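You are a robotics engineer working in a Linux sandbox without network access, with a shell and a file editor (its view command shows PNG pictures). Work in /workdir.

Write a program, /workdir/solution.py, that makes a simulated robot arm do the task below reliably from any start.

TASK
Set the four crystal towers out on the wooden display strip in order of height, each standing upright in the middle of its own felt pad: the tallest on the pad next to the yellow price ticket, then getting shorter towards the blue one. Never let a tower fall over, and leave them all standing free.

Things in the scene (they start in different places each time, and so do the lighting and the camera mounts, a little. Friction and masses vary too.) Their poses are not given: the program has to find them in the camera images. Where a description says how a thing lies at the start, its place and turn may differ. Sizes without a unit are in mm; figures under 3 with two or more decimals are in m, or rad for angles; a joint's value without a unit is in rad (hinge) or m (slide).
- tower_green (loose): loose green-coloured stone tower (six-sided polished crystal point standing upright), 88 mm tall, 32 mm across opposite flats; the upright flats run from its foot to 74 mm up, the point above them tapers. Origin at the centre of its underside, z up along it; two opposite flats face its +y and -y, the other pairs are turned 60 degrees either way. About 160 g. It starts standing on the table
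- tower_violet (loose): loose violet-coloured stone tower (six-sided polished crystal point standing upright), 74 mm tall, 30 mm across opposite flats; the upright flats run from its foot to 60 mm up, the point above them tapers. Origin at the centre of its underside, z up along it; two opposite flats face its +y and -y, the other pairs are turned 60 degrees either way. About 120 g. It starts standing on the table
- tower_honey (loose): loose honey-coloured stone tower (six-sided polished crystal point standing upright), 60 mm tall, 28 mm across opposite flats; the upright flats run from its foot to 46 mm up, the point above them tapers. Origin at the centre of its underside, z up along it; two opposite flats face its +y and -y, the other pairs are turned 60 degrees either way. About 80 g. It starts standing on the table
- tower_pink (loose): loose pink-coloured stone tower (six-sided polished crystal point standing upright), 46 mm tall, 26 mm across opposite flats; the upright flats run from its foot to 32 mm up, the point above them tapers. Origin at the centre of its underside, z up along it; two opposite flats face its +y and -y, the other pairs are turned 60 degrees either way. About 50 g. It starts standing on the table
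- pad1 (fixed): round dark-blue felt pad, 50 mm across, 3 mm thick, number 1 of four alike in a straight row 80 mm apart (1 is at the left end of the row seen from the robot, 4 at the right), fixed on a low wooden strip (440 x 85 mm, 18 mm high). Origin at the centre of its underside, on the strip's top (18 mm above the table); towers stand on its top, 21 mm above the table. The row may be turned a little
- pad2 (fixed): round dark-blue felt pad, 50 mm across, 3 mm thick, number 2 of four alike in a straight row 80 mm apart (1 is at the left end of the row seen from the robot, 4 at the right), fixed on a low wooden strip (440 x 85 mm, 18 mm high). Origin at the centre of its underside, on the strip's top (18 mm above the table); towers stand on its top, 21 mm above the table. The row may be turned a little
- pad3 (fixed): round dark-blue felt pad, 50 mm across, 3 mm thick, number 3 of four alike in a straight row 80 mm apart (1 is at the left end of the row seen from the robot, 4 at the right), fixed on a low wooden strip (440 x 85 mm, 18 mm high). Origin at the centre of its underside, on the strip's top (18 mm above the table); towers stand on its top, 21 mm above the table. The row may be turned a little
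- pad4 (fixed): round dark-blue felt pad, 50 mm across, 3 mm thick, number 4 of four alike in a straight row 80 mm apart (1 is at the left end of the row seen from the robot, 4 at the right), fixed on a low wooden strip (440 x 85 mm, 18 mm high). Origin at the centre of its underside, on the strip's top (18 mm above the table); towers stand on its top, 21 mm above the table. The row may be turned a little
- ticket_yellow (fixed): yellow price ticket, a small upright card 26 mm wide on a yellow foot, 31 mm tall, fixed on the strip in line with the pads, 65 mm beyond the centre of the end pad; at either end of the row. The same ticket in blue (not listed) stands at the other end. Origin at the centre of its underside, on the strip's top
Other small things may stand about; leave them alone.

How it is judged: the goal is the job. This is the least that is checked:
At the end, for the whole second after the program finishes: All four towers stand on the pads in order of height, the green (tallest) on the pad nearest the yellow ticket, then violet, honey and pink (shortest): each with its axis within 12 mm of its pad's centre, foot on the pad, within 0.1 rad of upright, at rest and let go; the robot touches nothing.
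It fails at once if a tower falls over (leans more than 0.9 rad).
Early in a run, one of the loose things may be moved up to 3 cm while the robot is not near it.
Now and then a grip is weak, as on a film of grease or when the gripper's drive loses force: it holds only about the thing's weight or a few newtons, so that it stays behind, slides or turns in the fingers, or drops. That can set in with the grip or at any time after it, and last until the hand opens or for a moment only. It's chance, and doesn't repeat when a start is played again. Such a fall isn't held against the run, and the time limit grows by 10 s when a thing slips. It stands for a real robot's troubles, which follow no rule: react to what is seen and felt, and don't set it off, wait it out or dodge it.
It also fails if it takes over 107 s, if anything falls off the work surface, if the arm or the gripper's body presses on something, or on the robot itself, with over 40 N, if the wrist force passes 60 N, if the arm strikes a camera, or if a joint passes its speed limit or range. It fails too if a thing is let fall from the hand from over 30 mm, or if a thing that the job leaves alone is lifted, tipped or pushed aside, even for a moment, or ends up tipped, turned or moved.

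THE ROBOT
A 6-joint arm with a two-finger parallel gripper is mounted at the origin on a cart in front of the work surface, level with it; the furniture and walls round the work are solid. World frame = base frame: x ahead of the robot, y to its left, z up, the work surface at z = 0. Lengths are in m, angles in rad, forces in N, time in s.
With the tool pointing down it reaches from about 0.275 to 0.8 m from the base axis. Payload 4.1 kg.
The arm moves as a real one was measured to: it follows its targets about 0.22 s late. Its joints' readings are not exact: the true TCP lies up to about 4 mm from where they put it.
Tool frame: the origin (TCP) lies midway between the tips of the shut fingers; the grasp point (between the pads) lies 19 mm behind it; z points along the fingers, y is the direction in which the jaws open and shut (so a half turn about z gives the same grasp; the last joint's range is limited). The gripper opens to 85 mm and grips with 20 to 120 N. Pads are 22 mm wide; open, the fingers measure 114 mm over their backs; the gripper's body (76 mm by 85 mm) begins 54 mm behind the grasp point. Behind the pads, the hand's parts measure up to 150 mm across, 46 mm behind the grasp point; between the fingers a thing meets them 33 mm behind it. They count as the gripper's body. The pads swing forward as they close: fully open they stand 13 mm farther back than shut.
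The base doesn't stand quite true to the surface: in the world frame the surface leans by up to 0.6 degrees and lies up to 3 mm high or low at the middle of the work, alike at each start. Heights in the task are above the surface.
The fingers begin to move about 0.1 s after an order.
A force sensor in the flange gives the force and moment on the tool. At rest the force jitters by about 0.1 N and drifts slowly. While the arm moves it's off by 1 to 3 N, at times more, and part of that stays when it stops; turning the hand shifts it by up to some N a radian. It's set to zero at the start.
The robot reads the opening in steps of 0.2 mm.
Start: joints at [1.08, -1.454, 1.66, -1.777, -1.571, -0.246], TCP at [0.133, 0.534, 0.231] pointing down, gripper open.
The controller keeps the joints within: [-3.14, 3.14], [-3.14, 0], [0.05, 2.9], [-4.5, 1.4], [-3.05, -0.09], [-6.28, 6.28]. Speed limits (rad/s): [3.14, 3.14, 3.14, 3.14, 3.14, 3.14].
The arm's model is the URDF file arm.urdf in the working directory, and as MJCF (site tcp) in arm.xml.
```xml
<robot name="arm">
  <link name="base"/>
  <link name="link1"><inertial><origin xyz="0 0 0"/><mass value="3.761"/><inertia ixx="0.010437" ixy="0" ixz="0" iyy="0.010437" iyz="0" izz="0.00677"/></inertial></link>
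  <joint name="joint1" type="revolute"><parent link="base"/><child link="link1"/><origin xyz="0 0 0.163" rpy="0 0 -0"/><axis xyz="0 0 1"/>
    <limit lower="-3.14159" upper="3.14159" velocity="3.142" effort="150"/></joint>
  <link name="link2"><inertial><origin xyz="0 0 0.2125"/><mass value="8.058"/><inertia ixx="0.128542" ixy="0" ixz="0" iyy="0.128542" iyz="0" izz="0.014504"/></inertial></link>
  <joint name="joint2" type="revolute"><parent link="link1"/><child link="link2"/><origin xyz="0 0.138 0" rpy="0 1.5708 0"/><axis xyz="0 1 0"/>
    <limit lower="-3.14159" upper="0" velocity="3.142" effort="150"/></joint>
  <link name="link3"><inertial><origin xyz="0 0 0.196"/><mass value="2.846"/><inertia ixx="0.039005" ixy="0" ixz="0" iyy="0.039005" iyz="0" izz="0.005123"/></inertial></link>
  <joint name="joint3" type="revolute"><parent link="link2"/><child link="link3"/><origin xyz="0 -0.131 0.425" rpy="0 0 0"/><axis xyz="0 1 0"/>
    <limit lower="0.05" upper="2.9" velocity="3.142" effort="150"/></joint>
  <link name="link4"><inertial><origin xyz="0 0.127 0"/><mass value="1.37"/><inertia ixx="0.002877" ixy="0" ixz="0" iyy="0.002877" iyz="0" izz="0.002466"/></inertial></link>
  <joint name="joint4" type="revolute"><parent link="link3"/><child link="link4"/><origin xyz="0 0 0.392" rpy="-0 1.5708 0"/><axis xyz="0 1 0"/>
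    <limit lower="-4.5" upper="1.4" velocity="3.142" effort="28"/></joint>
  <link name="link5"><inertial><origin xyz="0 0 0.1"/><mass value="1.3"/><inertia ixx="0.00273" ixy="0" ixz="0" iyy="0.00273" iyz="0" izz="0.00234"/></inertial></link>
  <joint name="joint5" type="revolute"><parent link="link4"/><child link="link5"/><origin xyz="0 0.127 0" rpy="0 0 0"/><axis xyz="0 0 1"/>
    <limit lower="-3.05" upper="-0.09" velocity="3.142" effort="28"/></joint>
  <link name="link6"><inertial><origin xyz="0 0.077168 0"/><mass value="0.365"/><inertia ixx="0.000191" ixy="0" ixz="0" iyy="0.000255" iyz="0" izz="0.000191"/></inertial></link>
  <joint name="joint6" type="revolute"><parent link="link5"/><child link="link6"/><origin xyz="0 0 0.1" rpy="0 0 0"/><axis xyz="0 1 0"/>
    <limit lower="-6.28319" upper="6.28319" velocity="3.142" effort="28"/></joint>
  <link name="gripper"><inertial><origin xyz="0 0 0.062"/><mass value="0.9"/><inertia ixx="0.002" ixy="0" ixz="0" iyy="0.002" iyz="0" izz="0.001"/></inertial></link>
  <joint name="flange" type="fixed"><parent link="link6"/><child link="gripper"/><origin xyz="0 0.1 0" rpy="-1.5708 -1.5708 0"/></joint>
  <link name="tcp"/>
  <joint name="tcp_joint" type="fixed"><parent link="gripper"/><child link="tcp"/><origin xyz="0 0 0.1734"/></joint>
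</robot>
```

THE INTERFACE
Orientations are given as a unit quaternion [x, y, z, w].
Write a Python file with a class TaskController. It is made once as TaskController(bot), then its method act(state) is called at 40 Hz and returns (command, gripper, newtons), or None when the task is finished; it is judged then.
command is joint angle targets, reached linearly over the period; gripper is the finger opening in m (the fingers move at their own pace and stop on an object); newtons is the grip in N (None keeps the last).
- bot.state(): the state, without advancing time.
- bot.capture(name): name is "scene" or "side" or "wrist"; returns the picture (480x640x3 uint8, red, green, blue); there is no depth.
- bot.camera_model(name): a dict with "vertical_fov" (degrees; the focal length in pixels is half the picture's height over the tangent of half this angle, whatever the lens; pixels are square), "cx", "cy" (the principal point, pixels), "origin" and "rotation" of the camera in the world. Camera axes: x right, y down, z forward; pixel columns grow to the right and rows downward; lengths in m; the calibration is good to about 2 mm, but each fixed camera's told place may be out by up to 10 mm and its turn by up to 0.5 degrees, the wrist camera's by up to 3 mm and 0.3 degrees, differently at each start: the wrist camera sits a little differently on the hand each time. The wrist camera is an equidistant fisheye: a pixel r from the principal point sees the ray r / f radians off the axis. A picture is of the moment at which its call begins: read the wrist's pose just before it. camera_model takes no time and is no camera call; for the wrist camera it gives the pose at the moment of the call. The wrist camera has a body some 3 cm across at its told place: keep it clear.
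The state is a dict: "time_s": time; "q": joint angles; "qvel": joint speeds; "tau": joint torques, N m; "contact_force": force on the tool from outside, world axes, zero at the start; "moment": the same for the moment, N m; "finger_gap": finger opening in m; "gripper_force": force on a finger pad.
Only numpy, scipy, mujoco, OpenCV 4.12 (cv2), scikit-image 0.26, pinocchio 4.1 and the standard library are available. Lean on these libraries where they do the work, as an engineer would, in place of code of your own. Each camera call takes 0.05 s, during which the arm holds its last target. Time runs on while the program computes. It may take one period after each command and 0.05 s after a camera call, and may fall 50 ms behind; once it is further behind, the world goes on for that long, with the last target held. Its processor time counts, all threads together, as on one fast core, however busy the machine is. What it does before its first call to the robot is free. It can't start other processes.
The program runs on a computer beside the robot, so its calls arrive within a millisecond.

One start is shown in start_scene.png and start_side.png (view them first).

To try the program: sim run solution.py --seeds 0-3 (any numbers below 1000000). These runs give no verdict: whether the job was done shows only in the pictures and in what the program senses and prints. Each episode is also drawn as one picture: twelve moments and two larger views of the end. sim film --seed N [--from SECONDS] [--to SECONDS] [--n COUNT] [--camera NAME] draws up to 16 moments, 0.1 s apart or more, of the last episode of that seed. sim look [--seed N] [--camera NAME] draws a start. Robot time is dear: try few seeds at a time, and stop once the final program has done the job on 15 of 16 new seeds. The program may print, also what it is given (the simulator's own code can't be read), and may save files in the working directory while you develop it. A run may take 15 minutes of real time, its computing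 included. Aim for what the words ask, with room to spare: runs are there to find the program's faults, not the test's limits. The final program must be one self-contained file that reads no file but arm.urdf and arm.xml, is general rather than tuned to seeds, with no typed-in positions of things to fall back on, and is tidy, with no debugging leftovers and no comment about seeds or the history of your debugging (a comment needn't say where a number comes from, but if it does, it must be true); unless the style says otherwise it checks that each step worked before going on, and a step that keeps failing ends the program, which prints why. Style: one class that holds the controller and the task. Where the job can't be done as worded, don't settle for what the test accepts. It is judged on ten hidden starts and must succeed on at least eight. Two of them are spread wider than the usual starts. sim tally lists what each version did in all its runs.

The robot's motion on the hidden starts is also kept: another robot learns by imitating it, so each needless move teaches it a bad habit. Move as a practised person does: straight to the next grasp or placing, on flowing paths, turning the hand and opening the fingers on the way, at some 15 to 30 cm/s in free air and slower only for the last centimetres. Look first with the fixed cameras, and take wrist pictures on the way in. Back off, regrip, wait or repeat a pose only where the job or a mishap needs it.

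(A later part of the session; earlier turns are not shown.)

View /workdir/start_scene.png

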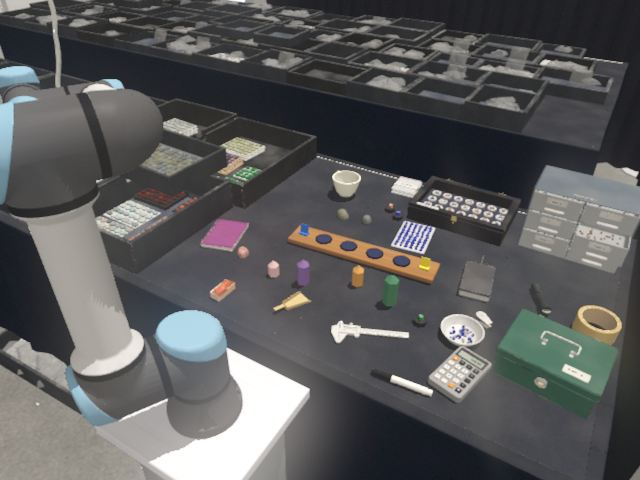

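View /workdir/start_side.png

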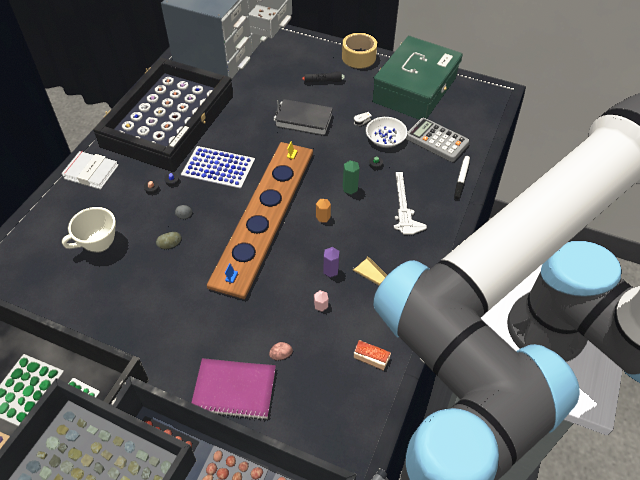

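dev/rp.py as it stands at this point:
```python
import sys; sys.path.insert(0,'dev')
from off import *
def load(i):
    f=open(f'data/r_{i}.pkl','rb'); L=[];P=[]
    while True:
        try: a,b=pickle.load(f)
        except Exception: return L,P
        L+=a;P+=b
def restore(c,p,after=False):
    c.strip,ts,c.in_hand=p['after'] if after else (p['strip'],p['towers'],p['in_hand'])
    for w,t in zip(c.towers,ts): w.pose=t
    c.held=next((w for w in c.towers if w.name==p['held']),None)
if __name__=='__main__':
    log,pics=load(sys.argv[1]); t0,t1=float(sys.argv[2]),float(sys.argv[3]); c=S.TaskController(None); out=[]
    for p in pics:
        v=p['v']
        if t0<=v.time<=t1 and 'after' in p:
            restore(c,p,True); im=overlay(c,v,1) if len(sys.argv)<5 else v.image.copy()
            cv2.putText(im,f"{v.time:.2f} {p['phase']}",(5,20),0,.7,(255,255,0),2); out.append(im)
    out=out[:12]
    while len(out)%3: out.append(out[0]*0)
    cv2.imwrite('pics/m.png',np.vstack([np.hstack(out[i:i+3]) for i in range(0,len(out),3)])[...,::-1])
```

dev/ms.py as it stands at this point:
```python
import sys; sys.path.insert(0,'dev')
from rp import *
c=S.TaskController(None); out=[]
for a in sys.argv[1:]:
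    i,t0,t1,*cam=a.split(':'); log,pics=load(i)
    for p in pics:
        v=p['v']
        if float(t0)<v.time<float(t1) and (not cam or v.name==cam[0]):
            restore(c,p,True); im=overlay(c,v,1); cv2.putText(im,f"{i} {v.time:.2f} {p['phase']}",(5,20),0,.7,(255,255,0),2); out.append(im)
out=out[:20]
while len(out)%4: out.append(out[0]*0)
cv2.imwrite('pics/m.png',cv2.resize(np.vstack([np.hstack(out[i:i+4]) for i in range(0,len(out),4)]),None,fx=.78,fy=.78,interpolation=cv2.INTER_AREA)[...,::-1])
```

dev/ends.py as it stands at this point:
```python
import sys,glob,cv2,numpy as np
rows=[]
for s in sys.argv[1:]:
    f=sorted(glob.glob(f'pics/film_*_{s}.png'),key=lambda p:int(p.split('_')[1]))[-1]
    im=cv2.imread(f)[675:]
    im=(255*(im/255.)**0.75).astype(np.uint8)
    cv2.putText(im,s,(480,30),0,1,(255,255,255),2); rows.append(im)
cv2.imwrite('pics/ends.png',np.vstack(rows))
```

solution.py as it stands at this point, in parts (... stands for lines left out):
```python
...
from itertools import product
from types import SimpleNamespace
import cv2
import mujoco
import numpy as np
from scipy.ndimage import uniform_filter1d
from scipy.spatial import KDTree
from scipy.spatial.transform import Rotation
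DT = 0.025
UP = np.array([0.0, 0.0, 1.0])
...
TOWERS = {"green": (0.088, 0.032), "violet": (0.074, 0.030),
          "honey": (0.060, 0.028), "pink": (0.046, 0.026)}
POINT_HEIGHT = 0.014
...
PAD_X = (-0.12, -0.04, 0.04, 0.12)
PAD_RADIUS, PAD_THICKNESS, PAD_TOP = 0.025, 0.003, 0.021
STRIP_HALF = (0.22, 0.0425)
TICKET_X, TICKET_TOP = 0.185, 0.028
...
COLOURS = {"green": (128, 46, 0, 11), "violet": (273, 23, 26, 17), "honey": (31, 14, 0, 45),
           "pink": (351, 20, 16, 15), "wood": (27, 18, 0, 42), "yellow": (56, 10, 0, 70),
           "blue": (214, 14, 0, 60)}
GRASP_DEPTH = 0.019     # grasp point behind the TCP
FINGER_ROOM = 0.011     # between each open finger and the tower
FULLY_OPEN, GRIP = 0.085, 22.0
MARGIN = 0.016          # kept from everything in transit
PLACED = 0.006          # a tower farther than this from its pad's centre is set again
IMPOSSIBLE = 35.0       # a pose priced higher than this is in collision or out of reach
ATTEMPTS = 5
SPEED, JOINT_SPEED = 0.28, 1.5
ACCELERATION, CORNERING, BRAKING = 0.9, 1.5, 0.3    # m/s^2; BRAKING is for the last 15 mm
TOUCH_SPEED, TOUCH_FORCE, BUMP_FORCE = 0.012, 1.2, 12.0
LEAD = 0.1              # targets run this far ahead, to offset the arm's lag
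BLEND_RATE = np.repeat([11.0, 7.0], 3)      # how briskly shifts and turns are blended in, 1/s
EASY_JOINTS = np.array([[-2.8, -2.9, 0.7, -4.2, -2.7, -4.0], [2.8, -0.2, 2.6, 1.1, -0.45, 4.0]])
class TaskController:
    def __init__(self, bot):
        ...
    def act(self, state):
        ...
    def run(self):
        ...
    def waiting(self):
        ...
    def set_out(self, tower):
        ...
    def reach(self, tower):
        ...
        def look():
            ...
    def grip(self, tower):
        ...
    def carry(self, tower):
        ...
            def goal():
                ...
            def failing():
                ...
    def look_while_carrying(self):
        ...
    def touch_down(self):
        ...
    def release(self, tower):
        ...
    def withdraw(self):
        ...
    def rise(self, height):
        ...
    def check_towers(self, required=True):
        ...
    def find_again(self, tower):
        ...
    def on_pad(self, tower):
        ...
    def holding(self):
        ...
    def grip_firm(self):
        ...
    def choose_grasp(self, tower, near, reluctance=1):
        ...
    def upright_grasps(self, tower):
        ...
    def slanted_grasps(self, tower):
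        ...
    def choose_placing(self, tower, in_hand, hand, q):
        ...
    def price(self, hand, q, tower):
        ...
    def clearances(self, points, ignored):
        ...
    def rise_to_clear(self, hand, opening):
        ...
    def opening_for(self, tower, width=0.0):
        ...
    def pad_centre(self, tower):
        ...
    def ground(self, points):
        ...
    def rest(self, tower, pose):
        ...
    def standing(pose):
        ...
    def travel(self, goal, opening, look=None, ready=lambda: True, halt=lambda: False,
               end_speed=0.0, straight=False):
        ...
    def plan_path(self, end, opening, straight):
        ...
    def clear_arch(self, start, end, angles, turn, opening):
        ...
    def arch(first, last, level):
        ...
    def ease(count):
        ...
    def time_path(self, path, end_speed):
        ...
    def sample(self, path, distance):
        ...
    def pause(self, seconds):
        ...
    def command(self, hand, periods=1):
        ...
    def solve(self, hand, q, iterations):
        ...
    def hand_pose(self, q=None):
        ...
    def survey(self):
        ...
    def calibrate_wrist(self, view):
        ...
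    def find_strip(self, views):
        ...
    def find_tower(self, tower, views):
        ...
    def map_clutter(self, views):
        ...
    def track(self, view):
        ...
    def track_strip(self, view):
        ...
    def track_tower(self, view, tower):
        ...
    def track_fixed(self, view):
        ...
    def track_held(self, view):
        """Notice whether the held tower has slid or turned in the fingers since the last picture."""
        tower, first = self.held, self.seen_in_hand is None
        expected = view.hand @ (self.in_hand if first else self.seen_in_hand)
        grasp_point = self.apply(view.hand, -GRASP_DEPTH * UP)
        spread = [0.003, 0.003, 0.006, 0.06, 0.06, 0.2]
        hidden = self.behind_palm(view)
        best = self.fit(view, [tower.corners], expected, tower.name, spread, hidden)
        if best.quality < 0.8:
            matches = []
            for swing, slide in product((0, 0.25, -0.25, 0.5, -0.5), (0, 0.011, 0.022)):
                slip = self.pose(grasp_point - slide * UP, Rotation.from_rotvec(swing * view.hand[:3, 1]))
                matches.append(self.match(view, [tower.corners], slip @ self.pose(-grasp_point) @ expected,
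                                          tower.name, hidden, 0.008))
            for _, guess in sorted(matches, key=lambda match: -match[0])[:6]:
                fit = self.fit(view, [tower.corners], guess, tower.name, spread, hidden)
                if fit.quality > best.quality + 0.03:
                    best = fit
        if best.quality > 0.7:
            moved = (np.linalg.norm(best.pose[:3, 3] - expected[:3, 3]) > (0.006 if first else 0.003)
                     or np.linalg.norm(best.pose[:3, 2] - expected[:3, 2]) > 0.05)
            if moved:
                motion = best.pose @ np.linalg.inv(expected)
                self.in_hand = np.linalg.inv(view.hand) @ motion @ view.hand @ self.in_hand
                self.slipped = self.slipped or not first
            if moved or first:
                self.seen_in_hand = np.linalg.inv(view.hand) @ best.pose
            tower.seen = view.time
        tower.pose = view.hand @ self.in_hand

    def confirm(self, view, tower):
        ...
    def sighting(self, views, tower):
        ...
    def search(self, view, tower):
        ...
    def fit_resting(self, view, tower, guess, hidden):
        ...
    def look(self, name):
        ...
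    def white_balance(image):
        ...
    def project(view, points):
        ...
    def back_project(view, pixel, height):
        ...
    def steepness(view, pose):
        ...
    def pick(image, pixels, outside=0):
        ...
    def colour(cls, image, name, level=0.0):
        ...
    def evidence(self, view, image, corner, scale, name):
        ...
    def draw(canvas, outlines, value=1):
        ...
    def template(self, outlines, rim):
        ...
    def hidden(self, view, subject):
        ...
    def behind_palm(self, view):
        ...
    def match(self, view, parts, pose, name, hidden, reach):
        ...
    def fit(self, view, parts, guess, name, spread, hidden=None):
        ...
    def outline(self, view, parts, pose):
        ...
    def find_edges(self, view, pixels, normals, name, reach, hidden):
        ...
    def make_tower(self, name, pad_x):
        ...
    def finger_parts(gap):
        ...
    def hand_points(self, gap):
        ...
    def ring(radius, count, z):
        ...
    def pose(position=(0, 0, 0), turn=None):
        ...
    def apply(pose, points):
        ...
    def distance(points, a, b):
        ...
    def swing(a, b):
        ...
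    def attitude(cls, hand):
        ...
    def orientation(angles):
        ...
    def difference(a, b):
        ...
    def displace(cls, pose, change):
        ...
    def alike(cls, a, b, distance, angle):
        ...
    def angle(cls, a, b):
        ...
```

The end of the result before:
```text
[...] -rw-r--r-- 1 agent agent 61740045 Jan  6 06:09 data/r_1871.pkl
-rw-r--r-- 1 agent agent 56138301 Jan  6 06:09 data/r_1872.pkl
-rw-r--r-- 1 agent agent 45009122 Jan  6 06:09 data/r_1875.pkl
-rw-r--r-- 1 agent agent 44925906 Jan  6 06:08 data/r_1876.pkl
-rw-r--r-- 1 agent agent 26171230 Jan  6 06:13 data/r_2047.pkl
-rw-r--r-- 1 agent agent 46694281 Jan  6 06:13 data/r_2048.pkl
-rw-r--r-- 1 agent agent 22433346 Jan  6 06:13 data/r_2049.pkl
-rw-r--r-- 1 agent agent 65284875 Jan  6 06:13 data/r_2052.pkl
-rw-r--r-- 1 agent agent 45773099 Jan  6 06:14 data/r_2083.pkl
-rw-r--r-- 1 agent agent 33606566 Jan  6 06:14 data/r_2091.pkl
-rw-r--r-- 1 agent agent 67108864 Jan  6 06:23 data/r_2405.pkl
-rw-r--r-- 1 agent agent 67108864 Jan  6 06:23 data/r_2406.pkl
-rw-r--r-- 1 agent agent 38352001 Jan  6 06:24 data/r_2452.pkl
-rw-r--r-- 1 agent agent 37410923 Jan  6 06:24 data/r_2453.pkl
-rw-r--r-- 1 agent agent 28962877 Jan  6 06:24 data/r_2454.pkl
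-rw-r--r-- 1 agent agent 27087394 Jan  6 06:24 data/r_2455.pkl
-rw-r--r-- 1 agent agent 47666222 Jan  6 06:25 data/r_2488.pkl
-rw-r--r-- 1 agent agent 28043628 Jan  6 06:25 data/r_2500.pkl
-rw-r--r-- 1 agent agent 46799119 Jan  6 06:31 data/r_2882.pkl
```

```bash
cd /workdir && cat > dev/held.py <<'E'
import sys,glob; sys.path.insert(0,'dev')
from rp import *
np.set_printoptions(precision=1,suppress=True,linewidth=200)
rows=[]
for f in sorted(glob.glob('data/r_*.pkl')):
    i=f[7:-4]; log,pics=load(i); c=S.TaskController(None); ref=None; prev=None
    for p in pics:
        v=p['v']
        if not p['held'] or v.name!='wrist':
            if not p['held']: ref=None
            continue
        restore(c,p); w=c.held
        if (v.hand@p['in_hand'])[2,2]<.9 or v.hand[2,2]>-.95 or v.gap<w.width-.003 or v.gap>w.width+.004: continue
        first=ref is None
        exp=v.hand@(p['in_hand'] if first else ref)
        fit=c.fit(v,[w.corners],exp,w.name,[0.003,0.003,0.006,0.06,0.06,0.2],c.behind_palm(v))
        if first: ref=np.linalg.inv(v.hand)@fit.pose; k=0
        d=(np.linalg.inv(v.hand)@(fit.pose-exp))
        sh=d@[0,0,w.height-.014,1]
        F=min(st['gripper_force'] for st,*_ in log if v.time-.45*(k>0)-.03<=st['time_s']<=v.time+.03)
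        rows.append((i,round(v.time,2),w.name,k,round(fit.quality,2),d[:3,3]*1e3,sh[:3]*1e3,round(np.linalg.norm(d[:3,2]),3),round(F)))
        k+=1
for r in rows:
    if np.linalg.norm(r[5])>(4 if r[3]==0 else 1.6) or r[7]>.03 or r[4]<.8: print(*r)
print(len(rows),sum(r[3]>0 for r in rows))
E
python3 dev/held.py
```

```text
1613 18.48 pink 3 1.0 [ 0.1 -0.2  6.4] [-0.1  0.   6.4] 0.009 4
1613 18.85 pink 4 1.0 [ 0.1 -0.2  6.5] [-0.2  0.   6.5] 0.011 4
1613 19.25 pink 5 0.99 [ 0.  -0.1  6.5] [-0.2  0.   6.5] 0.008 28
1613 19.62 pink 6 0.99 [ 0.1 -0.2  6.5] [-0.2 -0.   6.5] 0.011 28
1872 3.77 green 0 0.64 [-11.6  -0.1  -5.2] [-6.6 -0.2 -5. ] 0.067 26
1872 4.14 green 1 0.83 [-0.7  0.1  0.9] [-4.4  0.2  0.8] 0.051 0
1872 4.52 green 2 0.88 [-0.8  0.   1.2] [-4.5  0.2  1. ] 0.05 26
2048 8.69 violet 2 1.0 [-1.6 -0.3  3.6] [-0.3  0.   3.6] 0.022 24
2048 9.12 violet 3 1.0 [-1.5 -0.4  3.4] [-0.2  0.   3.4] 0.023 29
2048 9.52 violet 4 0.97 [-1.7 -0.2  3.8] [-0.2 -0.   3.8] 0.026 29
2083 4.29 green 1 0.98 [ 0.2 -0.1  2.2] [-0.1 -0.   2.3] 0.004 0
2083 4.37 green 2 1.0 [ 0.2 -0.   2. ] [ 0.1 -0.   2. ] 0.002 13
2083 4.92 green 3 0.95 [0.1 0.  2.1] [ 0.1 -0.   2.1] 0.0 27
2083 5.44 green 4 0.85 [ 0.1 -0.2  2.2] [ 0.  -0.   2.2] 0.003 27
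2083 9.54 violet 3 0.86 [ 1.4 -0.5  0.6] [-0.7  0.   0.7] 0.035 26
2091 5.88 green 4 0.69 [-0.3  0.2 -0.3] [ 0.1 -0.  -0.3] 0.005 25
2405 22.73 pink 1 0.32 [-1.1 -0.7  9.1] [-3.6 -0.2  9.1] 0.079 24
2406 4.46 green 1 0.7 [ 2.  -0.1 21.5] [ 1.  -0.4 21.6] 0.015 0
2406 18.03 honey 1 1.0 [ 0.2 -0.1  1.9] [ 0.4 -0.   1.9] 0.005 0
2406 18.11 honey 2 1.0 [ 0.2 -0.1  2. ] [ 0.3 -0.   2. ] 0.004 9
2406 18.53 honey 3 1.0 [ 0.2 -0.1  2. ] [ 0.4 -0.   2. ] 0.004 29
2406 18.93 honey 4 1.0 [ 0.  -0.1  2.4] [ 0.2 -0.   2.3] 0.004 29
2406 19.33 honey 5 0.98 [0.  0.  2.2] [ 0.3 -0.   2.2] 0.007 29
2406 19.73 honey 6 0.98 [-0.1  0.   2.4] [ 0.3 -0.   2.4] 0.008 29
2406 22.56 pink 1 0.33 [-1.2  2.4 -0.5] [-0.9  6.4 -0.3] 0.125 24
2452 4.9 green 2 0.98 [-0.4 -0.2  2.1] [ 0.3 -0.   2.1] 0.01 12
2882 6.04 green 3 0.68 [ 0.6  0.1 -0.5] [ 0.3 -0.  -0.5] 0.005 26
396 301
```

```bash
cd /workdir && cat > dev/held2.py <<'E'
import sys,glob; sys.path.insert(0,'dev')
from rp import *
np.set_printoptions(precision=1,suppress=True,linewidth=200)
for f in sorted(glob.glob('data/r_*.pkl')):
    i=f[7:-4]; log,pics=load(i); c=S.TaskController(None); new=True
    Q=[]; of=c.fit
    def fit(*a,**k):
        r=of(*a,**k); Q.append(r.quality); return r
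    c.fit=fit
    for p in pics:
        v=p['v']
        if not p['held']: new=True
        if not p['held'] or v.name!='wrist': continue
        keep=c.in_hand; restore(c,p); w=c.held
        if new: c.seen_in_hand=None
        else: c.in_hand=keep
        b=c.in_hand.copy(); Q.clear(); c.track_held(v)
        d=(c.in_hand-b)
        if abs(d).max()>1e-6 or max(Q)<.8: print(i,round(v.time,2),w.name,'first' if new else '',round(Q[0],2),round(max(Q),2),d[:3,3]*1e3,round(np.linalg.norm(d[:3,2]),3),'gap',round(v.gap*1e3,1),'tilt',round(v.hand[2,2],2))
        new=False
E
python3 dev/held2.py; python3 dev/ms.py 1872:3:4.6:wrist
```

View /workdir/pics/m.png

```text
1613 18.48 pink  1.0 1.0 [ 0.1 -0.2  6.4] 0.009 gap 25.1 tilt -1.0
1872 3.77 green first 0.64 0.85 [-12.4  -0.   -3.9] 0.014 gap 31.5 tilt -1.0
1872 4.87 green  0.33 0.69 [0. 0. 0.] 0.0 gap 44.9 tilt -1.0
2048 8.69 violet  1.0 1.0 [-1.6 -0.3  3.6] 0.022 gap 29.4 tilt -1.0
2083 13.42 honey  0.94 0.94 [1.8 0.4 7.9] 0.021 gap 37.1 tilt -1.0
2091 5.88 green  0.69 0.71 [0. 0. 0.] 0.0 gap 31.5 tilt -1.0
2091 9.78 violet  0.88 0.88 [0.5 2.  6.5] 0.02 gap 44.7 tilt -1.0
2405 4.13 green  0.36 0.86 [ 2.4 -6.6 31.7] 0.012 gap 27.1 tilt -1.0
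2405 22.73 pink  0.32 1.0 [ 1.6 -0.4 29.7] 0.028 gap 27.1 tilt -1.0
2406 4.46 green  0.7 0.99 [ 0.5 -0.1 25.9] 0.008 gap 33.0 tilt -1.0
2406 22.56 pink  0.33 0.92 [-0.   2.9 28.2] 0.007 gap 24.5 tilt -1.0
2453 9.61 violet  0.36 0.97 [ 4.4  0.1 32. ] 0.01 gap 42.8 tilt -1.0
2453 13.02 violet  0.73 0.75 [0. 0. 0.] 0.0 gap 32.8 tilt -0.85
2453 13.44 violet  0.8 0.8 [0. 0. 0.] 0.0 gap 32.8 tilt -0.95
2453 13.87 violet  0.75 0.8 [-0.8  0.   2.8] 0.076 gap 32.8 tilt -0.93
2453 14.29 violet  0.85 0.85 [-0.1 -0.2 -1.1] 0.069 gap 32.8 tilt -0.7
2454 8.93 green  0.76 0.76 [0. 0. 0.] 0.0 gap 35.6 tilt -0.96
2488 18.07 pink  0.99 0.99 [0.7 0.3 4.9] 0.051 gap 31.3 tilt -1.0
2882 6.04 green  0.68 0.72 [-3.1  0.2  3.4] 0.019 gap 31.5 tilt -1.0
```

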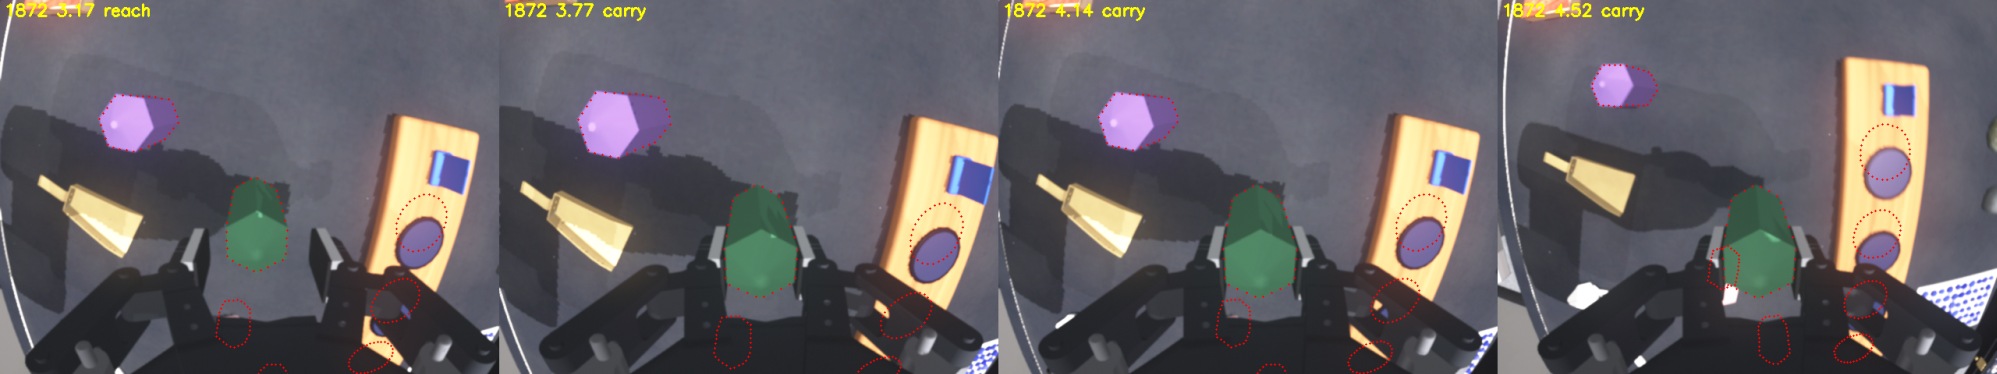

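```bash
cd /workdir && cat > /tmp/a.py <<'E'
import sys; sys.path.insert(0,'/workdir/dev'); sys.path.insert(0,'/workdir')
from rp import *
np.set_printoptions(precision=1,suppress=True,linewidth=200)
log,pics=load('1872'); c=S.TaskController(None)
for p in pics:
    v=p['v']
    if v.time<6 and p['strip'] is not None:
        a=p['after']
        print(round(v.time,2),v.name,p['phase'],'hand',v.hand[:3,3]*1e3,'green',None if p['towers'][0] is None else p['towers'][0][:3,3]*1e3,'->',a[1][0][:3,3]*1e3,'strip',a[0][:3,3]*1e3, None if p['in_hand'] is None else p['in_hand'][:3,3]*1e3,None if a[2] is None else a[2][:3,3]*1e3)
out=[]
for p in pics:
    v=p['v']
    if v.name=='wrist' and 1.5<v.time<4:
        restore(c,p,True); out.append(overlay(c,v,1))
while len(out)%3: out.append(out[0]*0)
cv2.imwrite('pics/m.png',np.vstack([np.hstack(out[i:i+3]) for i in range(0,len(out),3)])[...,::-1])
E
python3 /tmp/a.py
```

View /workdir/pics/m.png

```text
1.52 wrist reach hand [280.5 342.  226.9] green [487.3  67.1   0. ] -> [487.3  67.1   0. ] strip [641.6 -55.   21. ] None None
1.92 wrist reach hand [347.7 253.5 217.1] green [487.3  67.1   0. ] -> [487.3  67.1   0. ] strip [641.6 -55.   21. ] None None
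2.29 wrist reach hand [409.8 171.7 197.6] green [487.3  67.1   0. ] -> [487.3  67.1   0. ] strip [641.6 -55.   21. ] None None
2.67 wrist reach hand [467.   96.3 154.1] green [487.3  67.1   0. ] -> [489.4  50.9   0. ] strip [641.6 -55.   21. ] None None
3.17 wrist reach hand [489.6  52.7  70.8] green [489.4  50.9   0. ] -> [488.1  51.9   0. ] strip [641.6 -55.   21. ] None None
3.47 side grip hand [488.7  51.7  49. ] green [488.1  51.9   0. ] -> [488.1  65.7   0. ] strip [641.6 -55.   21. ] None None
3.77 wrist carry hand [488.5  51.8  47.3] green [488.1  65.7   0. ] -> [488.2  53.    3.8] strip [641.6 -55.   21. ] [13.7  0.  47.3] [ 1.3 -0.  43.5]
4.14 wrist carry hand [488.5  51.8  70.6] green [488.2  53.    3.8] -> [488.2  53.   27.1] strip [641.6 -55.   21. ] [ 1.3 -0.  43.5] [ 1.3 -0.  43.5]
4.52 wrist carry hand [513.4  19.1 112.8] green [488.2  53.   27.1] -> [513.4  20.4  69.3] strip [641.6 -55.   21. ] [ 1.3 -0.  43.5] [ 1.3 -0.  43.5]
4.87 wrist carry hand [569.4 -57.2 123.6] green [513.4  20.4  69.3] -> [573.5 -74.1  84. ] strip [645.3 -73.5  25. ] [ 1.3 -0.  43.5] [ 1.3 -0.  43.5]
5.54 wrist find_again hand [ 602.5 -109.6  122.9] green [595.1 -91.7   4. ] -> [569.6 -51.1   3.8] strip [644.3 -72.5  24.9] [ 1.3 -0.  43.5] [ 1.3 -0.  43.5]
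5.59 wrist  hand [ 602.5 -109.7  122.9] green [569.7 -51.1   4. ] -> [569.6 -51.1   3.8] strip [644.3 -72.5  24.9] [ 1.3 -0.  43.5] [ 1.3 -0.  43.5]
5.69 side  hand [ 602.5 -109.7  122.9] green [569.7 -51.1   4. ] -> [569.6 -51.1   3.8] strip [644.3 -72.5  24.9] [ 1.3 -0.  43.5] [ 1.3 -0.  43.5]
5.74 scene  hand [ 602.5 -109.7  122.9] green [569.7 -51.1   4. ] -> [569.6 -51.1   3.8] strip [644.3 -72.5  24.9] [ 1.3 -0.  43.5] [ 1.3 -0.  43.5]
```

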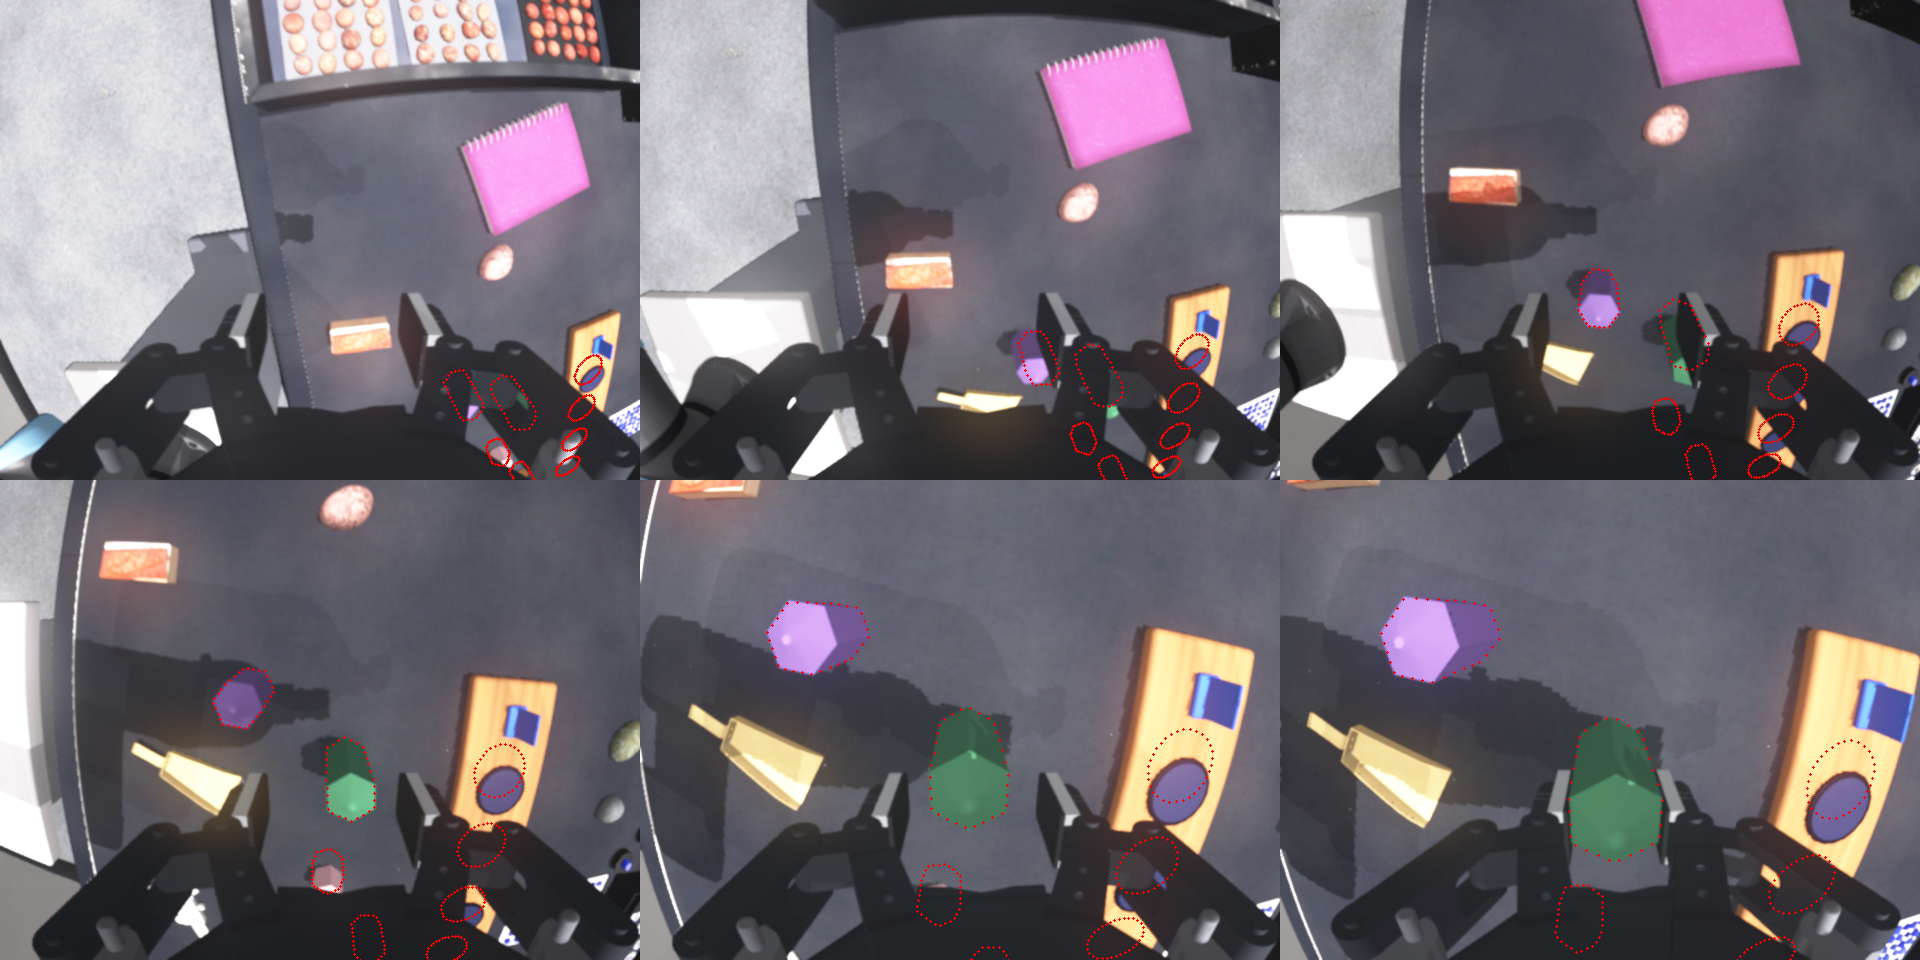

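```bash
cd /workdir && python3 - <<'E'
p='solution.py'; s=open(p).read()
old='''            for _, guess in sorted(matches, key=lambda match: -match[0])[:6]:
                fit = self.fit(view, [tower.corners], guess, tower.name, spread, hidden)
                if fit.quality > best.quality + 0.03:
                    best = fit
'''
new='''            rival = max((self.fit(view, [tower.corners], guess, tower.name, spread, hidden)
                         for _, guess in sorted(matches, key=lambda match: -match[0])[:6]),
                        key=lambda fit: fit.quality)
            if rival.quality > best.quality + 0.1:      # in glare a wrong pose may fit slightly better
                best = rival
'''
assert s.count(old)==1; open(p,'w').write(s.replace(old,new))
E
python3 dev/held2.py
python3 - <<'E'
import ast,re
s=open('/workdir/solution.py').read(); t=ast.parse(s)
names=[n.name for n in ast.walk(t) if isinstance(n,ast.FunctionDef)]+[x.id for n in t.body if isinstance(n,ast.Assign) for x in ast.walk(n.targets[0]) if isinstance(x,ast.Name)]+[a.asname or a.name for n in t.body if isinstance(n,(ast.Import,ast.ImportFrom)) for a in n.names]
print('used once:',[n for n in names if len(re.findall(r'\b'+n+r'\b',s))<2])
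print('attrs once:',[a for a in set(re.findall(r'self\.(\w+)',s)) if len(re.findall(r'\b'+a+r'\b',s))<2])
print(max(map(len,s.splitlines())), re.findall(r'seed|debug|open\(',s))
E
```

```text
1613 18.48 pink  1.0 1.0 [ 0.1 -0.2  6.4] 0.009 gap 25.1 tilt -1.0
1872 3.77 green first 0.64 0.85 [-12.4  -0.   -3.9] 0.014 gap 31.5 tilt -1.0
1872 4.87 green  0.33 0.69 [0. 0. 0.] 0.0 gap 44.9 tilt -1.0
2048 8.69 violet  1.0 1.0 [-1.6 -0.3  3.6] 0.022 gap 29.4 tilt -1.0
2083 13.42 honey  0.94 0.94 [1.8 0.4 7.9] 0.021 gap 37.1 tilt -1.0
2091 5.88 green  0.69 0.71 [0. 0. 0.] 0.0 gap 31.5 tilt -1.0
2091 9.78 violet  0.88 0.88 [0.5 2.  6.5] 0.02 gap 44.7 tilt -1.0
2405 4.13 green  0.36 0.86 [-1.2 -6.7 39.5] 0.011 gap 27.1 tilt -1.0
2405 22.73 pink  0.32 1.0 [ 1.6 -0.4 29.7] 0.028 gap 27.1 tilt -1.0
2406 4.46 green  0.7 0.99 [ 2.5 -0.2 21.1] 0.011 gap 33.0 tilt -1.0
2406 22.56 pink  0.33 0.92 [-0.   2.9 28.2] 0.007 gap 24.5 tilt -1.0
2453 9.61 violet  0.36 0.97 [ 1.6  0.3 38.3] 0.013 gap 42.8 tilt -1.0
2453 13.02 violet  0.73 0.75 [0. 0. 0.] 0.0 gap 32.8 tilt -0.85
2453 13.44 violet  0.8 0.8 [0. 0. 0.] 0.0 gap 32.8 tilt -0.95
2454 8.93 green  0.76 0.76 [0. 0. 0.] 0.0 gap 35.6 tilt -0.96
2488 18.07 pink  0.99 0.99 [0.7 0.3 4.9] 0.051 gap 31.3 tilt -1.0
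2882 6.04 green  0.68 0.72 [0. 0. 0.] 0.0 gap 31.5 tilt -1.0
used once: ['__init__', 'act']
attrs once: []
118 []
```

```bash
cd /workdir && sim run solution.py --seeds 108-111 && python3 dev/ends.py 108 109 110 111
```

View /workdir/pics/ends.png

```text
seed 108: ran (19.89 s, 0.19 s of it while the program computed)
  peaks (forces smoothed over 0.04 s; joint_speed as a share of its limit): {'wrist_N': 12.5, 'joint_speed': 0.31}
  printed:
    All four towers stand on their pads.
seed 109: ran (18.77 s, 0.19 s of it while the program computed)
  peaks (forces smoothed over 0.04 s; joint_speed as a share of its limit): {'wrist_N': 11.11, 'joint_speed': 0.46}
  printed:
    All four towers stand on their pads.
seed 110: ran (19.8 s, 0.2 s of it while the program computed)
  peaks (forces smoothed over 0.04 s; joint_speed as a share of its limit): {'wrist_N': 10.11, 'joint_speed': 0.28}
  printed:
    All four towers stand on their pads.
seed 111: ran (21.97 s, 0.2 s of it while the program computed)
  peaks (forces smoothed over 0.04 s; joint_speed as a share of its limit): {'wrist_N': 12.22, 'joint_speed': 0.4}
  printed:
    All four towers stand on their pads.
seed 108 drawn, picture: /workdir/pics/film_58_108.png
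seed 109 drawn, picture: /workdir/pics/film_58_109.png
seed 110 drawn, picture: /workdir/pics/film_58_110.png
seed 111 drawn, picture: /workdir/pics/film_58_111.png
4 run
```

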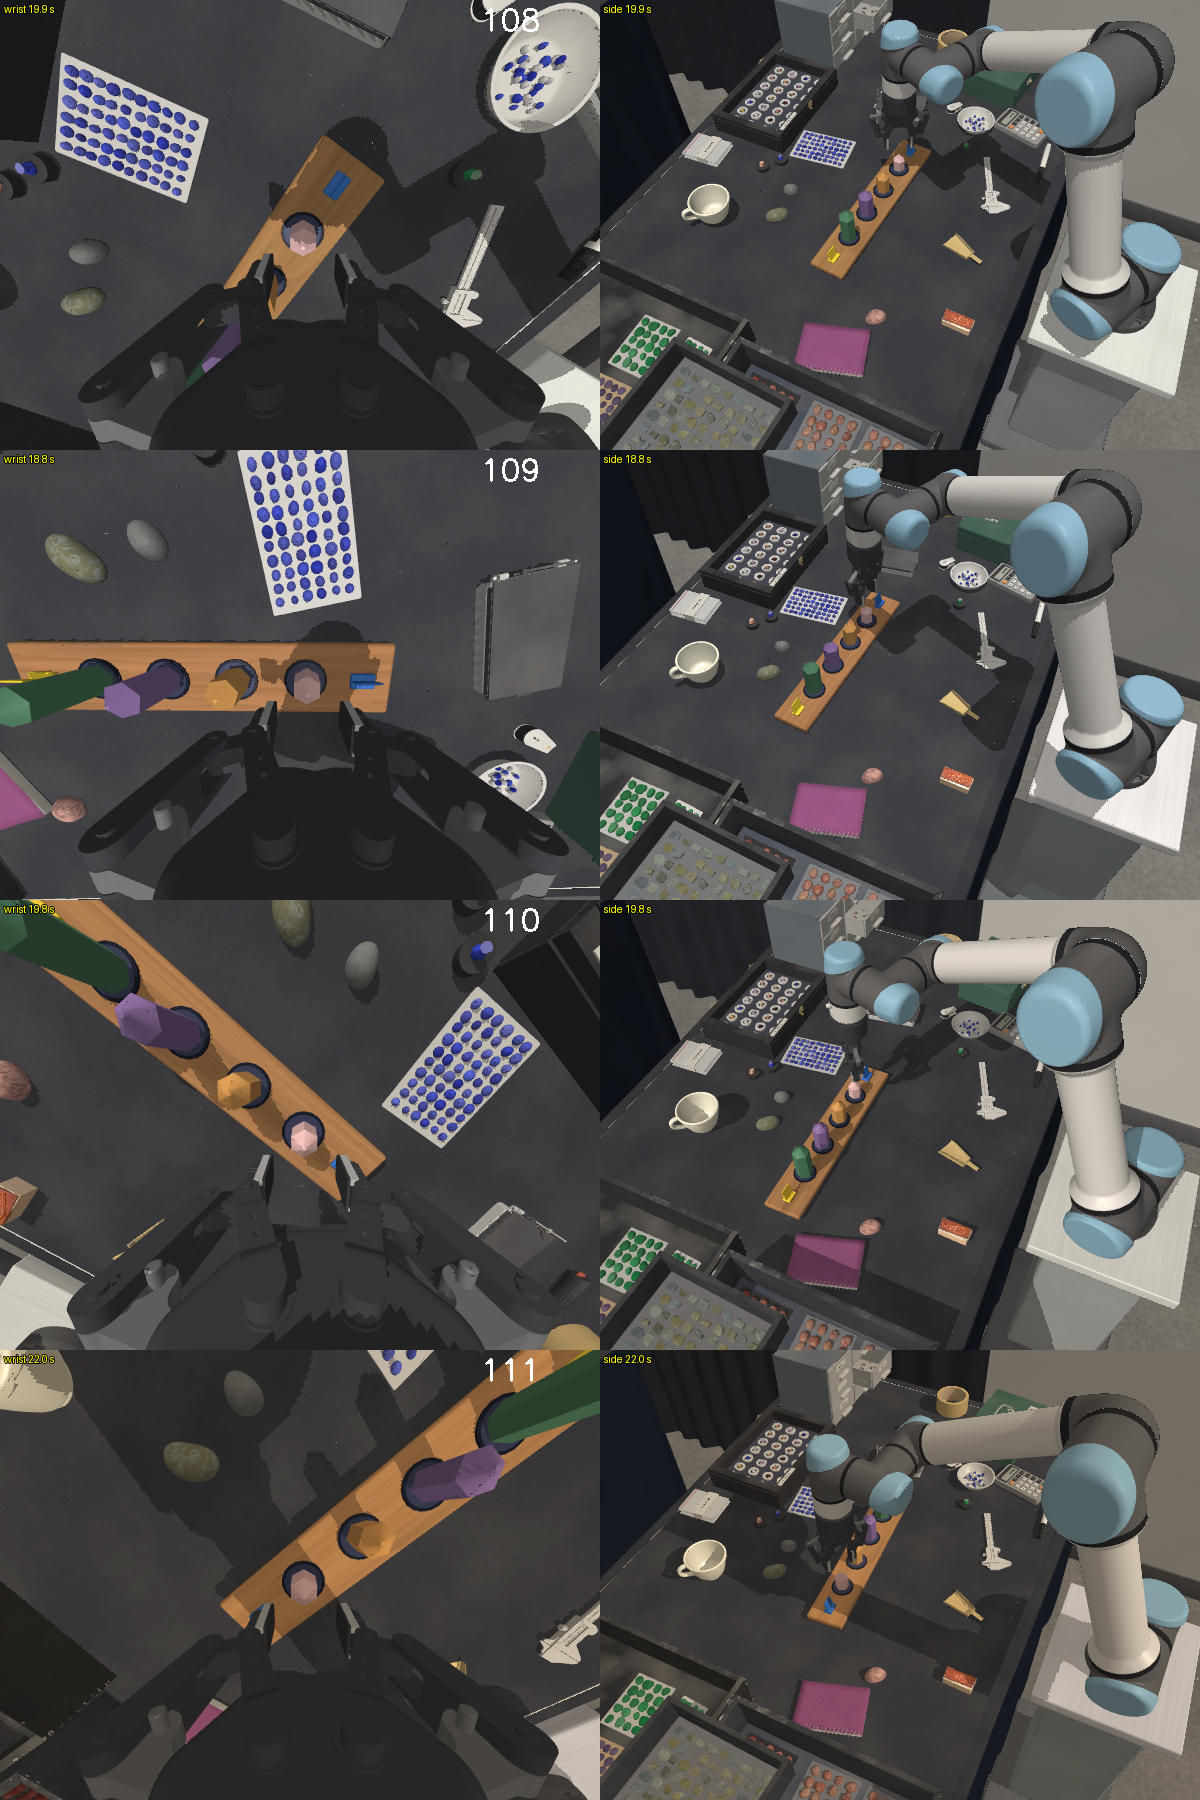

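```bash
cd /workdir && sim run solution.py --seeds 112-115 && python3 dev/ends.py 112 113 114 115
```

View /workdir/pics/ends.png

```text
seed 112: ran (26.5 s, 0.2 s of it while the program computed)
  peaks (forces smoothed over 0.04 s; joint_speed as a share of its limit): {'wrist_N': 10.84, 'joint_speed': 0.3}
  printed:
    All four towers stand on their pads.
seed 113: ran (20.72 s, 0.19 s of it while the program computed)
  peaks (forces smoothed over 0.04 s; joint_speed as a share of its limit): {'wrist_N': 13.07, 'joint_speed': 0.31}
  printed:
    All four towers stand on their pads.
seed 114: ran (22.74 s, 0.19 s of it while the program computed)
  peaks (forces smoothed over 0.04 s; joint_speed as a share of its limit): {'wrist_N': 12.33, 'joint_speed': 0.27}
  printed:
    All four towers stand on their pads.
seed 115: ran (19.69 s, 0.19 s of it while the program computed)
  peaks (forces smoothed over 0.04 s; joint_speed as a share of its limit): {'wrist_N': 10.66, 'joint_speed': 0.43}
  printed:
    All four towers stand on their pads.
seed 112 drawn, picture: /workdir/pics/film_62_112.png
seed 113 drawn, picture: /workdir/pics/film_62_113.png
seed 114 drawn, picture: /workdir/pics/film_62_114.png
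seed 115 drawn, picture: /workdir/pics/film_62_115.png
4 run
```

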